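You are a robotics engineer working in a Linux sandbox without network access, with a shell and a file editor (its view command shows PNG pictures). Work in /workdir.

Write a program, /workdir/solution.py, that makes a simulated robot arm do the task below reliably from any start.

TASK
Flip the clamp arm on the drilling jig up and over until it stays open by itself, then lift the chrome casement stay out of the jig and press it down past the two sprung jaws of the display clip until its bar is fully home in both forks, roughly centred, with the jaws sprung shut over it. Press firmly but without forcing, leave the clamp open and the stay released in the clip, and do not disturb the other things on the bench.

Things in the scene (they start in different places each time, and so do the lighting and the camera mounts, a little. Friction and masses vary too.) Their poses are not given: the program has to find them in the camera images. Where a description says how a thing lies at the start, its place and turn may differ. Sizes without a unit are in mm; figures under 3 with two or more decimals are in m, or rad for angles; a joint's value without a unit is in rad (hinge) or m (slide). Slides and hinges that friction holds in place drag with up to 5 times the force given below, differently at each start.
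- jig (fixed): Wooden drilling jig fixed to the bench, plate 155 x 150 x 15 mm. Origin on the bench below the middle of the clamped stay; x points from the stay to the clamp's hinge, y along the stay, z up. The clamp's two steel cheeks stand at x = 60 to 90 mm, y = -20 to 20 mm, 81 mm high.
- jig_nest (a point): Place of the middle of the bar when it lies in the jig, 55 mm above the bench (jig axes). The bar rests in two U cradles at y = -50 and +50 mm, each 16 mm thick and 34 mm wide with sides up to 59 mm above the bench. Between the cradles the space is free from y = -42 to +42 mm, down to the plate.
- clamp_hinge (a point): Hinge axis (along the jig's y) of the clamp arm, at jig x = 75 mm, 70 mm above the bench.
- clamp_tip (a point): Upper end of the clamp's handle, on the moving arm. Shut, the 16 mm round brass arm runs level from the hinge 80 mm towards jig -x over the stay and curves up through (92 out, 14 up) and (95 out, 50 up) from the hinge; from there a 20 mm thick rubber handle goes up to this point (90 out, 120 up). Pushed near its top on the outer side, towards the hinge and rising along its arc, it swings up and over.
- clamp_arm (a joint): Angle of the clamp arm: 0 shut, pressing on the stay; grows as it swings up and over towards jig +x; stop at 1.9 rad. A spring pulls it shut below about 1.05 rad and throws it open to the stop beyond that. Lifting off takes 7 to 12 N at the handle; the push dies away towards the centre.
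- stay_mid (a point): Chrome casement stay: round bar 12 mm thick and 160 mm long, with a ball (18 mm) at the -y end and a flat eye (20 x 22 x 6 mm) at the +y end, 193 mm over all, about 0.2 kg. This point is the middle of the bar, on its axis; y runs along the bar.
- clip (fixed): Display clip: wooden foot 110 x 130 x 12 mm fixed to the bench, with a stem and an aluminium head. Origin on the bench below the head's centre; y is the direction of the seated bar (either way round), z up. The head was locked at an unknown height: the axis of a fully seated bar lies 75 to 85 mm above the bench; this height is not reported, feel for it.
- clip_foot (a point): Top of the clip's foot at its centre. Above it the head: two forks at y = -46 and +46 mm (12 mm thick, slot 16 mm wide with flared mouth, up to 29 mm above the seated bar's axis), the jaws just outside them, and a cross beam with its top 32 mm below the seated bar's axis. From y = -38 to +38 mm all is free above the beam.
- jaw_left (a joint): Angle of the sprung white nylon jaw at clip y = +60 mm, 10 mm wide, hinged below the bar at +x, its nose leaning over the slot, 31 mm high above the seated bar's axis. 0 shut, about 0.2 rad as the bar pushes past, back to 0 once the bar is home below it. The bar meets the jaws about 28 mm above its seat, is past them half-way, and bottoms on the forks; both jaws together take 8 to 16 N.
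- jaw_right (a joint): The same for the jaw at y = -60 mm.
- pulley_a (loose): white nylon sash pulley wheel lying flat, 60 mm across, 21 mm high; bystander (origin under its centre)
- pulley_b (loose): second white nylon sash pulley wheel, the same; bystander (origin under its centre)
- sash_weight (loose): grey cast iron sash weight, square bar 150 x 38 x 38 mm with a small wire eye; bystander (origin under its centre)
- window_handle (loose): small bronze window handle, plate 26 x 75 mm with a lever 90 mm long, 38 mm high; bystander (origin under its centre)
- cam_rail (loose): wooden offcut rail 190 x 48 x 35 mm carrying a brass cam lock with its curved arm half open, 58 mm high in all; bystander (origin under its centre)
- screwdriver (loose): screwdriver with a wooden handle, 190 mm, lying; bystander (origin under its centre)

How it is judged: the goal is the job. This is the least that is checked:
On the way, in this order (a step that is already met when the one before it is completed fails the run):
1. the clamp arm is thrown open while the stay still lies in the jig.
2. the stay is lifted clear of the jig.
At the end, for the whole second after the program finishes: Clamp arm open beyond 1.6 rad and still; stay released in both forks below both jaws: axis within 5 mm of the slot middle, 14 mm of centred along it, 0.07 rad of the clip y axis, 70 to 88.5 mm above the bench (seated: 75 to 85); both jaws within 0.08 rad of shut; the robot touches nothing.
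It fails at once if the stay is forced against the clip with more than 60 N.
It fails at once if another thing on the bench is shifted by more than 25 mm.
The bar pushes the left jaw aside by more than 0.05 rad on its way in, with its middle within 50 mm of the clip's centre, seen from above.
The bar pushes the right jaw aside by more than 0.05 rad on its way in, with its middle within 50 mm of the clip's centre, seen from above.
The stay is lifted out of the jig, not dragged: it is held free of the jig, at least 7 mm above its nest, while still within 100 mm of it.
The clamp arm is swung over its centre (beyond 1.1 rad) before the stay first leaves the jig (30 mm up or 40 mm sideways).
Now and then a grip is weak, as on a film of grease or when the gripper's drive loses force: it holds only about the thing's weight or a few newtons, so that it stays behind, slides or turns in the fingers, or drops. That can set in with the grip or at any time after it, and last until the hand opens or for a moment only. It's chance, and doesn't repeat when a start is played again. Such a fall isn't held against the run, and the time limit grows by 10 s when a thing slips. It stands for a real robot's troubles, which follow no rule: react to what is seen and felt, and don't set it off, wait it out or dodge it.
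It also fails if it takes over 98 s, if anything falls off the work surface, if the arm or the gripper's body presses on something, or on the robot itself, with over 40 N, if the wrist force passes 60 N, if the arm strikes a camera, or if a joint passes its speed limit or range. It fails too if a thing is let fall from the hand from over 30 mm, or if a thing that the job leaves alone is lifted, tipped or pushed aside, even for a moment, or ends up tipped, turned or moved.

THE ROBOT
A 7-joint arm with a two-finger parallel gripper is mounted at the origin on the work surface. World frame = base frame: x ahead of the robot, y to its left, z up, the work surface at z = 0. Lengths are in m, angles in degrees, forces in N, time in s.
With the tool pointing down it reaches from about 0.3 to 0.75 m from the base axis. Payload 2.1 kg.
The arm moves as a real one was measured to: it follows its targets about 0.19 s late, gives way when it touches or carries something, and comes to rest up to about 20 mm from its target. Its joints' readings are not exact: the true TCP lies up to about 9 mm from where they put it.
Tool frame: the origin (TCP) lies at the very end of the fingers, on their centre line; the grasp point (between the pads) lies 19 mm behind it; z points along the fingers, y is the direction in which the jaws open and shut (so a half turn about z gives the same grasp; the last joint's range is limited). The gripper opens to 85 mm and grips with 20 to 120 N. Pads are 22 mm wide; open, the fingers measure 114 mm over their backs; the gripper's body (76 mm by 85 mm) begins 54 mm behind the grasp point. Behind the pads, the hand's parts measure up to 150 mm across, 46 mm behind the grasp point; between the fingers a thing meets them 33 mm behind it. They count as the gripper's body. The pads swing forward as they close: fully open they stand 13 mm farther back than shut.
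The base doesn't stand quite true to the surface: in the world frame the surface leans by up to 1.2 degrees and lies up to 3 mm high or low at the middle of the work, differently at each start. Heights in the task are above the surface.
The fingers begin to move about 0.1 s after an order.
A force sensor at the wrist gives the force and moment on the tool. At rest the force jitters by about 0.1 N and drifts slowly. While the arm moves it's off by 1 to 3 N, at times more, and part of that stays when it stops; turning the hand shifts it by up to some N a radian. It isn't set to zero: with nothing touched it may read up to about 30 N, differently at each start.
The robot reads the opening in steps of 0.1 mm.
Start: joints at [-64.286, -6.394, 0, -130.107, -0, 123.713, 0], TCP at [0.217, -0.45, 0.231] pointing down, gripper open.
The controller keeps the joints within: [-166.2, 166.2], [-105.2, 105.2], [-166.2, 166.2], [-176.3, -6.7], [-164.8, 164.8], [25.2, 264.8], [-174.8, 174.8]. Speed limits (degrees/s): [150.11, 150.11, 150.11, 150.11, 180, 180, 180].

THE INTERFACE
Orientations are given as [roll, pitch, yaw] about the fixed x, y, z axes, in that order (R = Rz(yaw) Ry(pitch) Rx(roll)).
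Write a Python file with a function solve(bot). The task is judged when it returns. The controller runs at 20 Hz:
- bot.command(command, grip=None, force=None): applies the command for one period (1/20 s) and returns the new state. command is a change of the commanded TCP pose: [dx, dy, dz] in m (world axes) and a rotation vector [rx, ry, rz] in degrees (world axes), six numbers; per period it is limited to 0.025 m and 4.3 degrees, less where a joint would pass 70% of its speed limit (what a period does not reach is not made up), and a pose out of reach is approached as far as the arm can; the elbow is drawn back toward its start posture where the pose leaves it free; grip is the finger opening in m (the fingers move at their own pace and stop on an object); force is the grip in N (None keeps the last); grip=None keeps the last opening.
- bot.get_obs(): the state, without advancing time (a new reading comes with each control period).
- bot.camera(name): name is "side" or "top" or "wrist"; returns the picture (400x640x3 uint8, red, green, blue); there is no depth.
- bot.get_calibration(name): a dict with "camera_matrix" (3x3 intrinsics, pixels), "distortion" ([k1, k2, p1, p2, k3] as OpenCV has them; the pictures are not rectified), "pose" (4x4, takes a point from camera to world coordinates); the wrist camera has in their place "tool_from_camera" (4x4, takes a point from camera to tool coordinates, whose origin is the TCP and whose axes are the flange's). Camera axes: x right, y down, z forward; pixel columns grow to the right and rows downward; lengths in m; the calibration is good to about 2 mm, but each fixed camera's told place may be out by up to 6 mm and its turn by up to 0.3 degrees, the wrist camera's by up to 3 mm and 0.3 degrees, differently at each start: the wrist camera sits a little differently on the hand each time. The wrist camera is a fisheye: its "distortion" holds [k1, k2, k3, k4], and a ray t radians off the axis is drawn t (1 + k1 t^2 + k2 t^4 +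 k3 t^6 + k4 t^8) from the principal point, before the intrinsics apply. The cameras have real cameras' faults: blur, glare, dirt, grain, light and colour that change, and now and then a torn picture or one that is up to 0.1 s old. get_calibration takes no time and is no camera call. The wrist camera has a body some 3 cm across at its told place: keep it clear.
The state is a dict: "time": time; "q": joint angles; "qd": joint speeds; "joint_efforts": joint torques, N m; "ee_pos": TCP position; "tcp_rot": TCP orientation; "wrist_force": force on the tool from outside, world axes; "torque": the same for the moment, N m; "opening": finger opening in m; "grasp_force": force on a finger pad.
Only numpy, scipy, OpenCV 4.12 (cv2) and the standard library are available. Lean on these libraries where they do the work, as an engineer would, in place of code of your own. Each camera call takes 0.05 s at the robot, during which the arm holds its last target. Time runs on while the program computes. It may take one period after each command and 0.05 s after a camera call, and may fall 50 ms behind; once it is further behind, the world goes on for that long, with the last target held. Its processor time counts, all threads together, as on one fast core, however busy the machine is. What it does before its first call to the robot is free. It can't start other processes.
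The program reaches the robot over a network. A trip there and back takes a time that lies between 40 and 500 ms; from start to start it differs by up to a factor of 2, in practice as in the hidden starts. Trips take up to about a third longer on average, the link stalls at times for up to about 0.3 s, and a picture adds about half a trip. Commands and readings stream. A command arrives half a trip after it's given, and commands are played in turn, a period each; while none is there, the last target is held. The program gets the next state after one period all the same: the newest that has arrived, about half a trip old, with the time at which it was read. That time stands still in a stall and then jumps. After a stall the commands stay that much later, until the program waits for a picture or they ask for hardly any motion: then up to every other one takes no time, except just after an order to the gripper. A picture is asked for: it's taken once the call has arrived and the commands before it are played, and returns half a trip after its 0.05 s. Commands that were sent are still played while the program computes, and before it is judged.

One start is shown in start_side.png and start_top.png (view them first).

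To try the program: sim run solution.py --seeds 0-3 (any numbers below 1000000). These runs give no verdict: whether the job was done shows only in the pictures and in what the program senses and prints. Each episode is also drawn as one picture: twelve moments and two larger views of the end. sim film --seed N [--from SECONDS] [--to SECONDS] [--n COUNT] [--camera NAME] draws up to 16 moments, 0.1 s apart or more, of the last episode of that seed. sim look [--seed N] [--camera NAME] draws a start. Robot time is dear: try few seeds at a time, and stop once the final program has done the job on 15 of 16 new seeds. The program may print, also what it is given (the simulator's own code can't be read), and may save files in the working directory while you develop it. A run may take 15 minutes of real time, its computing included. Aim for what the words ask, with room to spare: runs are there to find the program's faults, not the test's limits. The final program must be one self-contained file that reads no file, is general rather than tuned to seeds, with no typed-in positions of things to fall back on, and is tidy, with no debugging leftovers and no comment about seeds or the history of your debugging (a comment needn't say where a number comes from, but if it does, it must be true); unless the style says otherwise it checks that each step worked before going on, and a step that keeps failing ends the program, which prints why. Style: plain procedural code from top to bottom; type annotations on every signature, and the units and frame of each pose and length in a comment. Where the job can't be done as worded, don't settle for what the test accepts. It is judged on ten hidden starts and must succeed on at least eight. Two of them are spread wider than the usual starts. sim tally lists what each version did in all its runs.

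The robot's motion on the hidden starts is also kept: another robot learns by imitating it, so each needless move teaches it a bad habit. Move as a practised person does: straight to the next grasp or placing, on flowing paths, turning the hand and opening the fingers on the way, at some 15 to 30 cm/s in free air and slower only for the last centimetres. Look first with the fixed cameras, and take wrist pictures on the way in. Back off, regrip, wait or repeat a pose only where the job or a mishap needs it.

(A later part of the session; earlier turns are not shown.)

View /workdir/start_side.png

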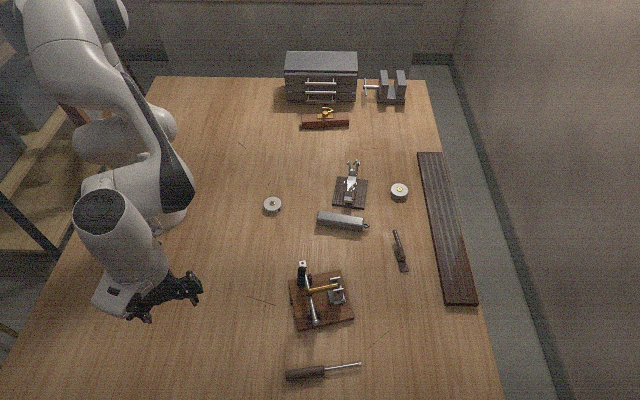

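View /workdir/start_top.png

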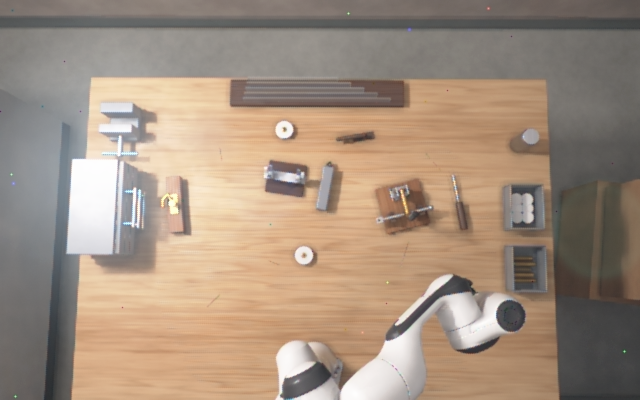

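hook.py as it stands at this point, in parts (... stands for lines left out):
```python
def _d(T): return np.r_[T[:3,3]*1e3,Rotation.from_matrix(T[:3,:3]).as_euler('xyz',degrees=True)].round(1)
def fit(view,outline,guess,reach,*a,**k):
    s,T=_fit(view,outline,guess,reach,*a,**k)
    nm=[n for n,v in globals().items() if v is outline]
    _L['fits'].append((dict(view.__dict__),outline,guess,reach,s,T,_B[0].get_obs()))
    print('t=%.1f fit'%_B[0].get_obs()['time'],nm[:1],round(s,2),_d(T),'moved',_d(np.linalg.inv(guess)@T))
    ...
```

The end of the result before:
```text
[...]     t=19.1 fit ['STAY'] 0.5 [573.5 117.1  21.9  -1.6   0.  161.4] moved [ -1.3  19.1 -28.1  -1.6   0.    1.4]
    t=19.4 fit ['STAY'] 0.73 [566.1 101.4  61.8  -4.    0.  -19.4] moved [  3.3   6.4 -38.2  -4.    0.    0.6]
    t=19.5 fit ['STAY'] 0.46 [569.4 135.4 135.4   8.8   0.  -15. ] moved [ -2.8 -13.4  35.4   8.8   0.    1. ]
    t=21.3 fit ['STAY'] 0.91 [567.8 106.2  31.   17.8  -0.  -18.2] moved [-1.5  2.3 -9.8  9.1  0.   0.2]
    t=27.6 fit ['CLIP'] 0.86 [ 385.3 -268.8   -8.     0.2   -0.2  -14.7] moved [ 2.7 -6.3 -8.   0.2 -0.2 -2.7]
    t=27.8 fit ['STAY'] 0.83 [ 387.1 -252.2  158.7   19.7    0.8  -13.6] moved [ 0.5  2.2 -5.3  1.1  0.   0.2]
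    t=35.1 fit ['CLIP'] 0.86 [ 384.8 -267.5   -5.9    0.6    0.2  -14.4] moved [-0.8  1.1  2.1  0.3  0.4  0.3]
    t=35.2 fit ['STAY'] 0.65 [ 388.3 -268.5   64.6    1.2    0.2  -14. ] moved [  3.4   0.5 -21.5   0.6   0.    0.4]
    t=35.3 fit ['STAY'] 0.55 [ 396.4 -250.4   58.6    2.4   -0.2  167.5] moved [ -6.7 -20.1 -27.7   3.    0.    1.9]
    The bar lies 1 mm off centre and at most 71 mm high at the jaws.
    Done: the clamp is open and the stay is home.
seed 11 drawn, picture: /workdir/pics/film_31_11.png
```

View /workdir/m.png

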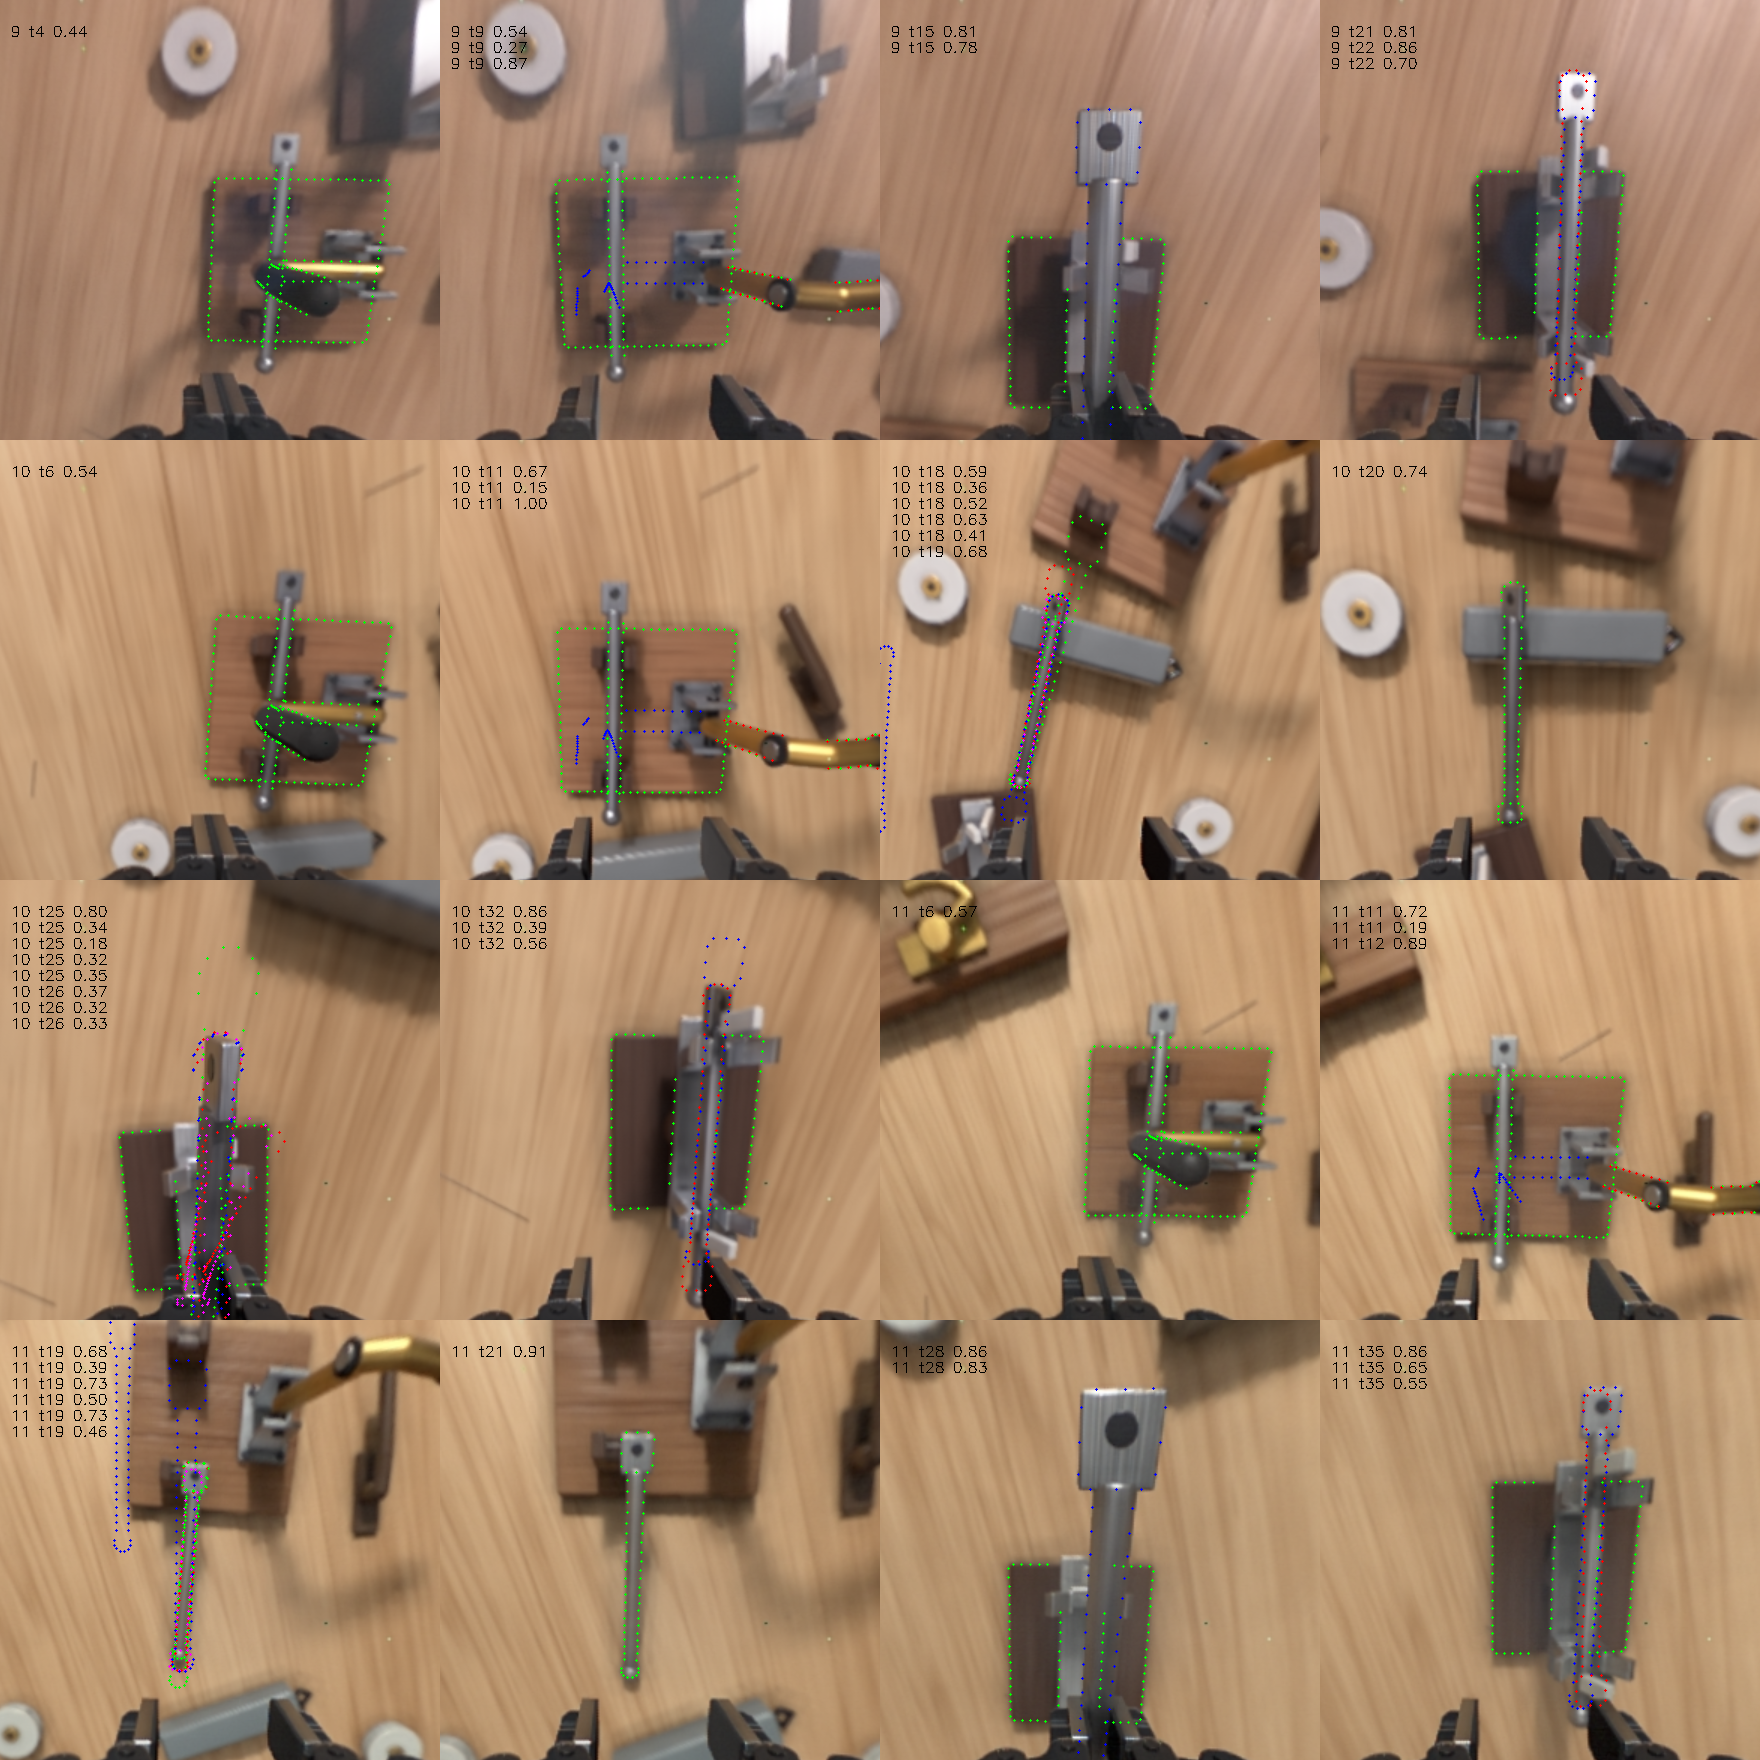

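```bash
cd /workdir; python3 - <<'E'
s=open('solution.py').read()
def rep(a,b):
    global s
    assert a in s,a
    s=s.replace(a,b)
def between(a,b,new):
    global s
    s=s[:s.index(a)]+new+s[s.index(b):]
rep("EYE = MM * np.array(rim(-10, 10, 82, 104, 3))","EYES = [MM * np.array(rim(-half, half, 82, 104, 3)) for half in (10, 7.5, 4.5)]  # flat, then rolled on its side")
rep("STAY = np.vstack([BAR] + 3 * [EYE, BALL])","STAYS = [np.vstack([BAR] + 3 * [eye, BALL]) for eye in EYES]\nEND_FOR_END = frame_of([0, 0.015, 0], [0, 0, np.pi])  # the stay turned round with its ends in the same places")
rep("placed(EYE, ","placed(EYES[0], ")
rep('''    cv2.fillPoly(valid, [project(view, gripper).astype(np.int32)], 0)
''','''    cv2.fillPoly(valid, [project(view, gripper).astype(np.int32)], 0)
    if half > 0.02:
        gap = np.array([[-0.016, 0.003 - half, 0.003], [-0.016, half - 0.003, 0.003],  # m, tool axes
                        [0, half - 0.008, -0.053], [0, 0.008 - half, -0.053]])
        cv2.fillPoly(valid, [project(view, gap).astype(np.int32)], 1)
''')
rep('''half = arm.state["opening"] / 2 + 0.016''','''half = arm.state["opening"] / 2''')
rep("[[-0.012, -half, 0.003], [-0.012, half, 0.003], [-0.02, 0.08, -0.055],  # m, tool axes\n                        [-0.02, 0.08, -0.1],","[[-0.012, -half - 0.016, 0.003], [-0.012, half + 0.016, 0.003],  # m, tool axes\n                        [-0.02, 0.08, -0.055], [-0.02, 0.08, -0.1],")
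rep('''

# ---------------------------------------------------------------- motion''','''

def fit_stay(view: View, guesses: list[Array], reach: Any, enough: float = np.inf) -> tuple[float, Array]:
    """Best (score, frame) of the stay over several guesses and rolls; a score of enough ends the trial."""
    best = (-np.inf, guesses[0])
    for outline, guess in product(STAYS, guesses):
        best = max(best, fit(view, outline, guess, reach), key=lambda found: found[0])
        if best[0] > enough:
            break
    return best


# ---------------------------------------------------------------- motion''')
rep("cv2.transform(product, np.ones((1, 3))) for product in","cv2.transform(term, np.ones((1, 3))) for term in")
rep("from typing","from itertools import product\nfrom typing")
rep("SLOT_REACH = [0.006, 0.02, 0.025, 0.15, 0, 0.04]","SLOT_REACH = [0.014, 0.02, 0.025, 0.1, 0, 0.05]")
rep("0.25, 0.42 ","0.25, 0.45 ")
rep("BUMP_FORCE = 10.0\n","BUMP_FORCE = 10.0\nSNAG_FORCE = 25.0\n")
rep("[0.005, 0, 0.215], 0.02)","[0.005, 0, 0.215], 0.01)")
rep('''    for _ in range(30):
        step(arm, arm.goal, 0.0)
        if arm.state["opening"] < HELD_OPENING[1]:
            break
''','''    for _ in range(2):
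        close_fingers(arm)
        if arm.state["grasp_force"] > GRIP_FORCE / 2 or not holding(arm):
            break
        print("The grip feels weak; gripping again.")
        open_fingers(arm, OPENING)
    else:
        close_fingers(arm)
''')
rep('''def holding(''','''def open_fingers(arm: Arm, opening: float) -> None:
    """Order an opening (m) and wait until the bar is free."""
    for _ in range(20):
        step(arm, arm.goal, opening)
        if arm.state["opening"] > HELD_OPENING[1]:
            return


def close_fingers(arm: Arm) -> None:
    """Close until the pads grip the bar firmly or meet, for 1.5 s at most."""
    for _ in range(30):
        step(arm, arm.goal, 0.0)
        if arm.state["opening"] < HELD_OPENING[0] or (holding(arm) and arm.state["grasp_force"] > GRIP_FORCE / 2):
            return


def holding(''')
between("def carry(arm","def press(",'''def carry(arm: Arm, clip: Array) -> bool:
    """Lift the stay straight up and bring it over the clip; False if it snags or leaves the fingers."""
    rest = arm.state["wrist_force"]
    top = raised(arm.goal, CARRY_HEIGHT - arm.goal[2])
    route = [(raised(arm.goal, 0.02), 0.12), (top, FAST), (hand_over(arm, clip, [0, 0, 0.15]), FAST)]
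    return move(arm, route,
                stop=lambda: not holding(arm) or np.linalg.norm(arm.state["wrist_force"] - rest) > SNAG_FORCE)


def check_hold(arm: Arm, view: View, held: Array) -> Array:
    """The stay's frame in tool axes as a wrist picture shows it, held being the frame expected."""
    tool = tool_frame(arm.state)
    score, stay = fit_stay(view, [tool @ held], HELD_REACH, enough=0.6)
    if score > STAY_SEEN:  # the picture is sure of the place across its view, but not of the depth
        held = held.copy()
        held[:2, 3] = (np.linalg.inv(tool) @ stay)[:2, 3]
        return held
    turned = [tool @ held @ frame_of([0, 0, 0], [pitch, 0, 0]) for pitch in (-0.2, 0.2, -0.4, 0.4, -0.6, 0.6)]
    score, stay = fit_stay(view, turned, HELD_REACH, enough=0.7)
    return np.linalg.inv(tool) @ stay if score > STAY_SEEN else held


''')
rep('''def press(arm: Arm, clip: Array, held: Array, aim: float) -> float:
    """Lower the bar at clip x = aim (m) until it bottoms, and take the load off.

    Returns the height (m) of the bar's axis above the clip's origin, had it not moved in the fingers.
''','''def press(arm: Arm, clip: Array, held: Array, aim: float) -> tuple[float, float]:
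    """Lower the bar at clip x = aim (m) until it stops, and take the load off.

    Returns the heights (m, clip axes) at which the TCP and, unless it slid in the fingers, the bar stopped.
''')
rep("    return heights[-1] + to_bar[2] - clip[2, 3]","    return heights[-1] - clip[2, 3], heights[-1] + to_bar[2] - clip[2, 3]")
between("def insert(","def solve(",'''def insert(arm: Arm, clip: Array, held: Array) -> tuple[Array, bool]:
    """Line the bar up by sight and press it in; returns the clip's frame and whether the bar felt home."""
    aim = SLOT_AIM
    for _ in range(3):
        view, clip = refine(arm, CLIP, clip, "clip")
        if not holding(arm):
            return clip, False
        held = check_hold(arm, view, held)
        tip_height, bar_height = press(arm, clip, held, aim)
        print(f"The press ended with the fingertips at {tip_height / MM:.0f} mm and the bar at {bar_height / MM:.0f} mm.")
        if bar_height < SEAT_HEIGHT + 0.02 or not holding(arm):
            # Fingertips down on the cross beam mean that they slid past the bar.
            return clip, holding(arm) and tip_height > BEAM_TOP
        print("The bar stopped on top of the clip; lifting it to aim again.")
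        aim -= 0.004 * np.sign(carry_over(np.linalg.inv(clip), arm.state["ee_pos"])[0])
        move(arm, [(raised(arm.goal, 0.045), 0.15)])
    raise Failure("the bar does not enter the forks")


def release(arm: Arm, clip: Array) -> None:
    """Let go and draw back to where the wrist camera sees the whole stay between the fingers."""
    open_fingers(arm, 0.07)
    move(arm, [(raised(arm.goal, 0.03), 0.2), (hand_over(arm, clip, [0, 0, 0.175], 0.03), FAST)])


def find_stay(arm: Arm, spots: list[Array]) -> Array:
    """Look down on each spot (m, world frame) in turn for the lost stay; returns its frame, with the hand above it."""
    for x, y, _ in spots:
        spot = frame_of([x, y, 0], [0, 0, arm.goal[5] + np.pi / 2])
        clear = raised(arm.goal, max(CARRY_HEIGHT - arm.goal[2], 0))
        move(arm, [(clear, FAST), (hand_over(arm, spot, [0, 0, 0.25], 0.05), FAST)], grip=OPENING)
        view, found = look(arm), []
        for height in (0.008, 0.05, 0.1):
            lift = frame_of([0, 0, height], [0, 0, 0])
            for _, guess in search([view], placed(STAYS[0], lift), (x - 0.18, x + 0.18, y - 0.18, y + 0.18), 0.003,
                                   np.radians(np.arange(0, 360, 4)), 2):
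                found.append(fit(view, STAYS[0], guess @ lift, LOOSE_REACH))
        score, stay = max(found, key=lambda candidate: candidate[0])
        if score > STAY_SEEN:
            close = hand_over(arm, stay, [0, 0, 0], 0.03)
            move(arm, [(raised(close, CARRY_HEIGHT - close[2]), FAST)])
            score, stay = fit_stay(look(arm), [stay, stay @ END_FOR_END], LOOSE_REACH)
            if score > STAY_SEEN:
                return stay
    raise Failure("the stay slipped away and cannot be found")


def inspect(arm: Arm, jig: Array, clip: Array) -> tuple[Array, Array]:
    """Frames of the clip and of the released stay, which is looked for in the forks first."""
    for _ in range(2):
        view, clip = refine(arm, CLIP, clip, "clip")
        guesses = [clip @ frame_of([0, 0, SEAT_HEIGHT + 0.012], [0, 0, turn]) for turn in (0, np.pi)]
        score, stay = fit_stay(view, guesses, SLOT_REACH, enough=0.75)
        if score > STAY_SEEN:
            return clip, stay
    print("The stay is not in the forks; looking for it.")
    return clip, find_stay(arm, [clip[:3, 3], (clip[:3, 3] + jig[:3, 3]) / 2])


def in_forks(clip: Array, stay: Array) -> bool:
    """Whether the bar lies along the slot, be it on the jaws or under them."""
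    local = np.linalg.inv(clip) @ stay
    x, y, z = local[:3, 3]
    return abs(x) < 0.015 and abs(y) < 0.04 and z > BEAM_TOP and abs(local[0, 1]) < 0.15


def do_job(bot: Any) -> None:
    """Open the clamp, then move the stay until it is both felt and seen to be home."""
    jig, clip = survey(bot)
    state = bot.get_obs()
    arm = Arm(bot, state, measured_pose(state), measured_pose(state))
    jig = open_clamp(arm, jig)
    stay = jig @ STAY_IN_JIG
    for _ in range(4):
        held = grasp(arm, stay)
        if not in_forks(clip, stay) and not carry(arm, clip):
            print("The stay did not come along; looking for it.")
            stay = find_stay(arm, [arm.state["ee_pos"], jig[:3, 3], clip[:3, 3]])
            continue
        clip, felt_home = insert(arm, clip, held)
        release(arm, clip)
        clip, stay = inspect(arm, jig, clip)
        across, along, height = (np.linalg.inv(clip) @ stay)[:3, 3]
        print(f"The bar is seen at {across / MM:.0f}, {along / MM:.0f}, {height / MM:.0f} mm in the clip's axes.")
        if felt_home and in_forks(clip, stay) and abs(along) < 0.011 and height < SEAT_HEIGHT + 0.012:
            return
    raise Failure("the stay is still not home after four grips")


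''')
rep("returns the frame of the stay, with the hand above it.\"\"\"\n    for _ in range(3):","returns the jig's frame, with the hand above the stay.\"\"\"\n    for _ in range(3):")
rep("            return jig @ STAY_IN_JIG\n","            return jig\n")
rep("GRIP_DEPTH = ","BEAM_TOP = 0.055                    # just above the highest that the cross beam can be, clip axes\nGRIP_DEPTH = ")
open('solution.py','w').write(s)
h=open('hook.py').read().replace("if v is outline]","if v is outline]+['STAY%d'%i for i,v in enumerate(STAYS) if v is outline]");open('hook.py','w').write(h)
E
SAB=sab_press.py ./r.sh 9 12| grep -v CLAMP; SAB=sab_drop.py ./r.sh 10 | grep -v CLAMP;  python3 fits.py 9 12 10
```

View /workdir/m.png

```text
seed 9: ran (32.78 s, 2.06 s of it while the program computed)
  peaks (forces smoothed over 0.04 s; joint_speed as a share of its limit): {'wrist_N': 26.66, 'joint_speed': 0.28}
  printed:
    t=4.0 fit ['JIG_SHUT'] 0.45 [458.2 -79.5  -1.8  -0.7   0.1  12. ] moved [ 4.9 -6.6 -1.8 -0.7  0.1 -0. ]
    t=8.8 fit ['JIG_OPEN'] 0.58 [457.5 -81.6  -4.3  -0.6  -0.   11.5] moved [-1.1 -1.9 -2.5  0.1 -0.1 -0.4]
    t=14.6 fit ['CLIP'] 0.8 [527.5 112.3   5.7  -0.2   1.1  17.7] moved [ 2.8 -2.7  5.7 -0.2  1.1 -0.3]
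    t=14.7 fit ['STAY0'] 0.78 [520.5 114.6 154.3   0.6   0.1  18.9] moved [ 1.3  2.1 -1.8  0.8  0.  -0.1]
    press height (np.float64(0.03677645894209274), np.float64(0.04963424295696546))
    The press ended with the fingertips at 37 mm and the bar at 50 mm.
    t=21.3 fit ['CLIP'] 0.91 [529.  109.9   1.5  -0.3   1.6  16.8] moved [ 0.8 -2.7 -4.1 -0.1  0.5 -0.9]
    t=21.4 fit ['STAY0'] 0.67 [526.8 110.4  95.5  -6.2   1.6  16.7] moved [-4.5  0.6  1.9 -5.9  0.  -0.2]
    t=21.4 fit ['STAY0'] 0.41 [ 524.9  118.3   93.1   -3.6   -1.6 -162.7] moved [ 4.  -8.7 -0.4 -3.9  0.   0.5]
    t=21.5 fit ['STAY1'] 0.6 [527.  108.8  96.8  -2.9   1.6  16.9] moved [-4.8 -1.   3.2 -2.6  0.   0.1]
    t=21.6 fit ['STAY1'] 0.47 [ 524.3  118.4   92.2   -3.1   -1.6 -163.1] moved [ 4.5 -8.9 -1.4 -3.4  0.   0. ]
    t=21.7 fit ['STAY2'] 0.53 [531.5  91.   70.5   0.8   1.6  17. ] moved [ -4.9 -19.3 -23.2   1.1   0.    0.1]
    t=21.7 fit ['STAY2'] 0.49 [ 521.7  125.9   89.3    0.3   -1.6 -162.2] moved [  4.7 -16.9  -4.2   0.    0.    0.9]
    The bar is seen at -5, 1, 94 mm in the clip's axes.
    t=24.6 fit ['CLIP'] 0.82 [527.8 112.9   1.5   0.    1.6  18.4] moved [-0.3  3.1 -0.   0.3  0.   1.6]
    t=24.7 fit ['STAY0'] 0.74 [528.6 116.8  76.3  -3.    0.7  17.4] moved [  5.1   7.5 -18.4   3.1   0.   -0.1]
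    press height (np.float64(0.061727213633078495), np.float64(0.0732082757114108))
    The press ended with the fingertips at 62 mm and the bar at 73 mm.
    t=30.8 fit ['CLIP'] 0.93 [529.3 109.9  -2.4   0.    1.1  17.2] moved [ 0.6 -3.3 -3.9  0.  -0.5 -1.2]
    t=30.9 fit ['STAY0'] 0.65 [534.7 105.7  73.9  -4.9   1.1  17.4] moved [  2.4  -5.6 -15.6  -5.    0.    0.2]
    t=31.0 fit ['STAY0'] 0.44 [ 531.9  117.8   82.1   -4.7   -1.1 -162. ] moved [-3.1 -6.9 -7.4 -4.6 -0.   0.8]
    t=31.0 fit ['STAY1'] 0.58 [535.6 105.   74.4  -3.6   1.1  16.7] moved [  3.   -6.5 -15.2  -3.6   0.   -0.5]
    t=31.1 fit ['STAY1'] 0.46 [ 532.1  118.3   81.4   -4.2   -1.1 -162.5] moved [-3.4 -7.2 -8.1 -4.2  0.   0.3]
    t=31.2 fit ['STAY2'] 0.59 [536.6 104.5  75.8  -2.4   1.1  15.9] moved [  3.8  -7.3 -13.7  -2.4   0.   -1.3]
    t=31.3 fit ['STAY2'] 0.54 [ 531.7  122.3   70.3    0.3   -1.1 -163. ] moved [ -4.5 -11.1 -19.2   0.3  -0.   -0.2]
    The bar is seen at 2, -6, 76 mm in the clip's axes.
    Done: the clamp is open and the stay is home.
seed 9 drawn, picture: /workdir/pics/film_32_9.png
seed 12: ran (40.25 s, 3.53 s of it while the program computed)
  peaks (forces smoothed over 0.04 s; joint_speed as a share of its limit): {'wrist_N': 28.9, 'joint_speed': 0.43}
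  printed:
    t=4.3 fit ['JIG_SHUT'] 0.5 [ 591.  -142.2   -0.6   -0.7   -0.7  -13. ] moved [ 10.2 -14.4  -0.6  -0.7  -0.7  -1. ]
    t=8.9 fit ['JIG_OPEN'] 0.6 [ 590.  -144.4   -1.6   -1.1   -1.3  -12.8] moved [-0.5 -2.3 -1.1 -0.4 -0.6  0.1]
    t=15.3 fit ['CLIP'] 0.81 [540.7 293.7  10.2  -0.    0.3 -14.6] moved [ 8.6  1.5 10.2 -0.   0.3 -2.6]
    t=15.4 fit ['STAY0'] 0.76 [529.2 289.6 155.3   0.6  -0.2 -11.3] moved [-0.1 -0.3 -1.4  1.5  0.  -0.2]
    press height (np.float64(0.03360588143434649), np.float64(0.04601872389123556))
    The press ended with the fingertips at 34 mm and the bar at 46 mm.
    t=21.3 fit ['CLIP'] 0.93 [539.9 290.1  10.6   0.2   1.  -14.6] moved [ 0.1 -3.7  0.3  0.2  0.6 -0. ]
    t=21.4 fit ['STAY0'] 0.49 [534.4 294.5 101.   -1.2   1.  -14.8] moved [-8.   3.2 -1.7 -1.3  0.  -0.2]
    t=21.4 fit ['STAY0'] 0.4 [540.6 309.1  96.4   0.7  -1.  164.9] moved [  5.6 -18.9  -6.3   0.9   0.   -0.5]
    t=21.5 fit ['STAY1'] 0.57 [536.8 295.1  97.7  -4.8   1.  -15.4] moved [-5.8  4.4 -5.  -5.   0.  -0.8]
    t=21.6 fit ['STAY1'] 0.46 [540.5 308.8  96.9   0.   -1.  164.9] moved [  5.6 -18.6  -5.8   0.2   0.   -0.5]
    t=21.7 fit ['STAY2'] 0.59 [536.3 294.4  96.6  -4.1   1.  -14.6] moved [-6.   3.5 -6.1 -4.3  0.   0. ]
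    t=21.9 fit ['STAY2'] 0.5 [541.  309.   94.8  -0.5  -1.  165.2] moved [  5.2 -18.8  -7.9  -0.3   0.   -0.2]
    The bar is seen at -6, 4, 86 mm in the clip's axes.
    t=24.6 fit ['CLIP'] 0.75 [538.7 293.    6.7  -0.1   1.  -15.3] moved [-1.8  2.5 -3.9 -0.2  0.  -0.7]
    t=24.6 fit ['STAY0'] 0.46 [541.2 298.6  77.   -5.7   0.8 -14.4] moved [  4.6   6.7 -19.   -1.6   0.   -0.1]
    t=24.7 fit ['STAY1'] 0.63 [538.8 300.2  80.8  -7.1   0.8 -14.3] moved [  1.8   7.4 -15.3  -3.1   0.   -0. ]
    press height (np.float64(0.050996134735450116), np.float64(0.06532839603843249))
    The press ended with the fingertips at 51 mm and the bar at 65 mm.
    t=29.9 fit ['CLIP'] 0.9 [539.6 289.7   8.5   0.2   0.8 -14.8] moved [ 1.7 -2.9  1.8  0.2 -0.2  0.4]
    t=30.0 fit ['STAY0'] 0.39 [543.1 306.  106.   -2.4   0.8 -15.7] moved [-2.  16.9  5.5 -2.5  0.  -0.9]
    t=30.1 fit ['STAY0'] 0.43 [547.3 306.5  74.5   1.4  -0.8 165.5] moved [ -2.3 -18.4 -26.    1.5   0.    0.4]
    t=30.2 fit ['STAY1'] 0.53 [541.4 292.4  79.9  -4.2   0.8 -16. ] moved [  0.1   3.2 -20.6  -4.4   0.   -1.1]
    t=30.3 fit ['STAY1'] 0.48 [545.9 306.   76.   -0.1  -0.8 164.8] moved [ -1.  -17.6 -24.5   0.1   0.   -0.3]
    t=30.5 fit ['STAY2'] 0.52 [541.1 292.4  79.8  -4.4   0.8 -15. ] moved [ -0.2   3.2 -20.7  -4.5  -0.   -0.1]
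    t=30.5 fit ['STAY2'] 0.49 [546.9 306.   73.6  -0.8  -0.8 165.6] moved [ -2.1 -17.8 -26.8  -0.6   0.    0.4]
    The bar is seen at 0, 3, 71 mm in the clip's axes.
    t=33.5 fit ['CLIP'] 0.66 [539.2 293.    5.    0.1   1.  -14.7] moved [-1.1  3.  -3.5 -0.   0.2  0.1]
    t=33.6 fit ['STAY0'] 0.41 [546.9 297.2  56.3 -10.4   0.4 -16. ] moved [  3.8   7.6 -23.3  -6.2   0.   -0.1]
    t=33.7 fit ['STAY1'] 0.5 [544.4 298.   56.5 -10.4   0.4 -16. ] moved [  1.1   7.7 -23.1  -6.1   0.   -0.1]
    t=33.8 fit ['STAY2'] 0.5 [542.6 296.1  77.   -8.4   0.4 -16. ] moved [-0.2  3.9 -2.8 -4.2  0.  -0.1]
    press height (np.float64(0.06113767412518936), np.float64(0.07471025504812634))
    The press ended with the fingertips at 61 mm and the bar at 75 mm.
    t=38.3 fit ['CLIP'] 0.9 [539.9 290.1   8.3   0.3   0.8 -14.8] moved [ 1.3 -2.6  3.3  0.1 -0.2 -0.1]
    t=38.3 fit ['STAY0'] 0.4 [544.4 293.9  79.3  -2.4   0.8 -16.3] moved [  2.3   5.1 -20.9  -2.6   0.   -1.5]
    t=38.5 fit ['STAY0'] 0.42 [547.7 308.5  78.4   1.2  -0.8 165.2] moved [ -1.8 -20.1 -22.    1.5   0.    0. ]
    t=38.5 fit ['STAY1'] 0.54 [543.4 293.8  79.7  -1.9   0.8 -15.3] moved [  1.4   4.8 -20.5  -2.2   0.   -0.5]
    t=38.5 fit ['STAY1'] 0.38 [545.1 304.4 104.2   4.   -0.8 165.3] moved [ -0.1 -15.6   3.9   4.2   0.    0.1]
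    t=38.7 fit ['STAY2'] 0.52 [542.9 293.7  76.7  -3.6   0.8 -14.5] moved [  1.    4.6 -23.6  -3.9   0.    0.4]
    t=38.8 fit ['STAY2'] 0.43 [544.3 302.7 104.6   2.1  -0.8 164.5] moved [  0.3 -13.7   4.3   2.4   0.   -0.6]
    The bar is seen at 1, 5, 71 mm in the clip's axes.
    Done: the clamp is open and the stay is home.
seed 12 drawn, picture: /workdir/pics/film_33_12.png
seed 10: ran (36.61 s, 3.25 s of it while the program computed)
  peaks (forces smoothed over 0.04 s; joint_speed as a share of its limit): {'wrist_N': 38.19, 'joint_speed': 0.42}
  printed:
    t=6.0 fit ['JIG_SHUT'] 0.54 [569.  161.7  -1.4  -0.3   0.3 -13.7] moved [  3.5 -11.8  -1.4  -0.3   0.3  -1.7]
    t=10.5 fit ['JIG_OPEN'] 0.63 [570.  159.6  -4.1  -0.2  -0.1 -13.8] moved [ 1.5 -1.8 -2.7  0.1 -0.4 -0.1]
    The stay did not come along; looking for it.
    t=17.7 fit ['STAY0'] 0.61 [529.8 -54.7  -0.5  -8.4   0.   -2.8] moved [ 0.2  3.1 -8.5 -8.4  0.   1.2]
    t=17.8 fit ['STAY0'] 0.37 [375.  -93.5  -4.    1.7   0.  179.8] moved [  4.5  -0.2 -12.    1.7   0.   -0.2]
    t=17.9 fit ['STAY0'] 0.57 [528.3 -42.   53.    4.5   0.   -1. ] moved [-1.1 -2.2  3.   4.5  0.  -1. ]
    t=18.0 fit ['STAY0'] 0.65 [528.3 -73.1  11.3  21.9   0.   -2.1] moved [  1.3   8.8 -38.7  21.9   0.    1.9]
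    t=18.3 fit ['STAY0'] 0.3 [654.5 147.3 112.    4.1   0.   88.4] moved [-5.1  3.8 12.   4.1  0.   0.4]
    t=18.4 fit ['STAY0'] 0.4 [533.4 -28.8 116.3  15.7   0.   -5.9] moved [ -0.6 -10.2  16.3  15.7   0.    2.1]
    t=20.1 fit ['STAY0'] 0.51 [529.5 -69.8  -3.3  16.2   0.1  -2.3] moved [  1.1  -2.4 -14.8  -5.8   0.   -0.2]
    t=20.3 fit ['STAY0'] 0.49 [529.1 -56.2  12.6 -22.9   0.3 178.6] moved [-0.1 -1.1 -5.1 -1.   0.   0.8]
    t=20.3 fit ['STAY1'] 0.58 [530.6 -46.8 -11.9  12.   -0.3  -1.4] moved [  1.3  15.8 -31.4 -10.    0.    0.8]
    t=20.4 fit ['STAY1'] 0.56 [528.9 -56.1  11.8 -22.7   0.2 178.4] moved [ 0.  -1.  -5.9 -0.8  0.   0.5]
    t=20.6 fit ['STAY2'] 0.63 [529.9 -69.4  -5.   15.1   0.1  -2.4] moved [  1.4  -2.6 -16.6  -6.8   0.   -0.2]
    t=20.6 fit ['STAY2'] 0.57 [529.1 -53.    9.7 -29.5   0.3 178.6] moved [-0.  -3.  -9.  -7.6  0.   0.7]
    t=27.2 fit ['CLIP'] 0.72 [ 503.5 -217.3   -5.4    0.     0.2   14.4] moved [ -3.6 -14.9  -5.4   0.    0.2   2.4]
    t=27.3 fit ['STAY0'] 0.44 [ 510.  -192.   119.3   20.     1.    10.9] moved [ 4.   4.4 -6.7  5.   0.   0.1]
    t=27.4 fit ['STAY1'] 0.61 [ 507.3 -193.   118.3   16.9    1.1   10.7] moved [ 1.2  3.7 -7.6  1.9  0.  -0.2]
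    The press ended with the fingertips at 67 mm and the bar at 58 mm.
    t=34.7 fit ['CLIP'] 1.0 [ 501.9 -218.9   -5.8    0.1    0.8   14.3] moved [-2.  -1.1 -0.3  0.1  0.6 -0.1]
    t=34.8 fit ['STAY0'] 0.43 [ 490.9 -208.6   68.9    4.7    0.8   12.5] moved [ -9.   12.9 -17.5   4.6   0.   -1.8]
    t=34.9 fit ['STAY0'] 0.39 [ 502.6 -205.3   53.    -0.6   -0.8 -163.9] moved [ -3.3 -13.2 -33.2  -0.5  -0.    1.8]
    t=35.0 fit ['STAY1'] 0.44 [ 499.6 -207.3   82.2   -4.2    0.8   14.9] moved [-0.5 12.  -4.1 -4.3  0.   0.6]
    t=35.0 fit ['STAY1'] 0.4 [ 491.1 -210.5   94.6    1.2   -0.8 -165.8] moved [  9.7 -11.    8.3   1.3   0.   -0.1]
    t=35.1 fit ['STAY2'] 0.54 [ 500.  -208.4   83.2   -2.     0.8   14.7] moved [-0.4 10.9 -3.1 -2.2  0.   0.4]
    t=35.2 fit ['STAY2'] 0.44 [ 499.5 -199.8  108.6    2.1   -0.8 -165.3] moved [ -0.9 -19.4  22.3   2.3   0.    0.4]
    The bar is seen at -0, 11, 89 mm in the clip's axes.
    Done: the clamp is open and the stay is home.
seed 10 drawn, picture: /workdir/pics/film_34_10.png
```

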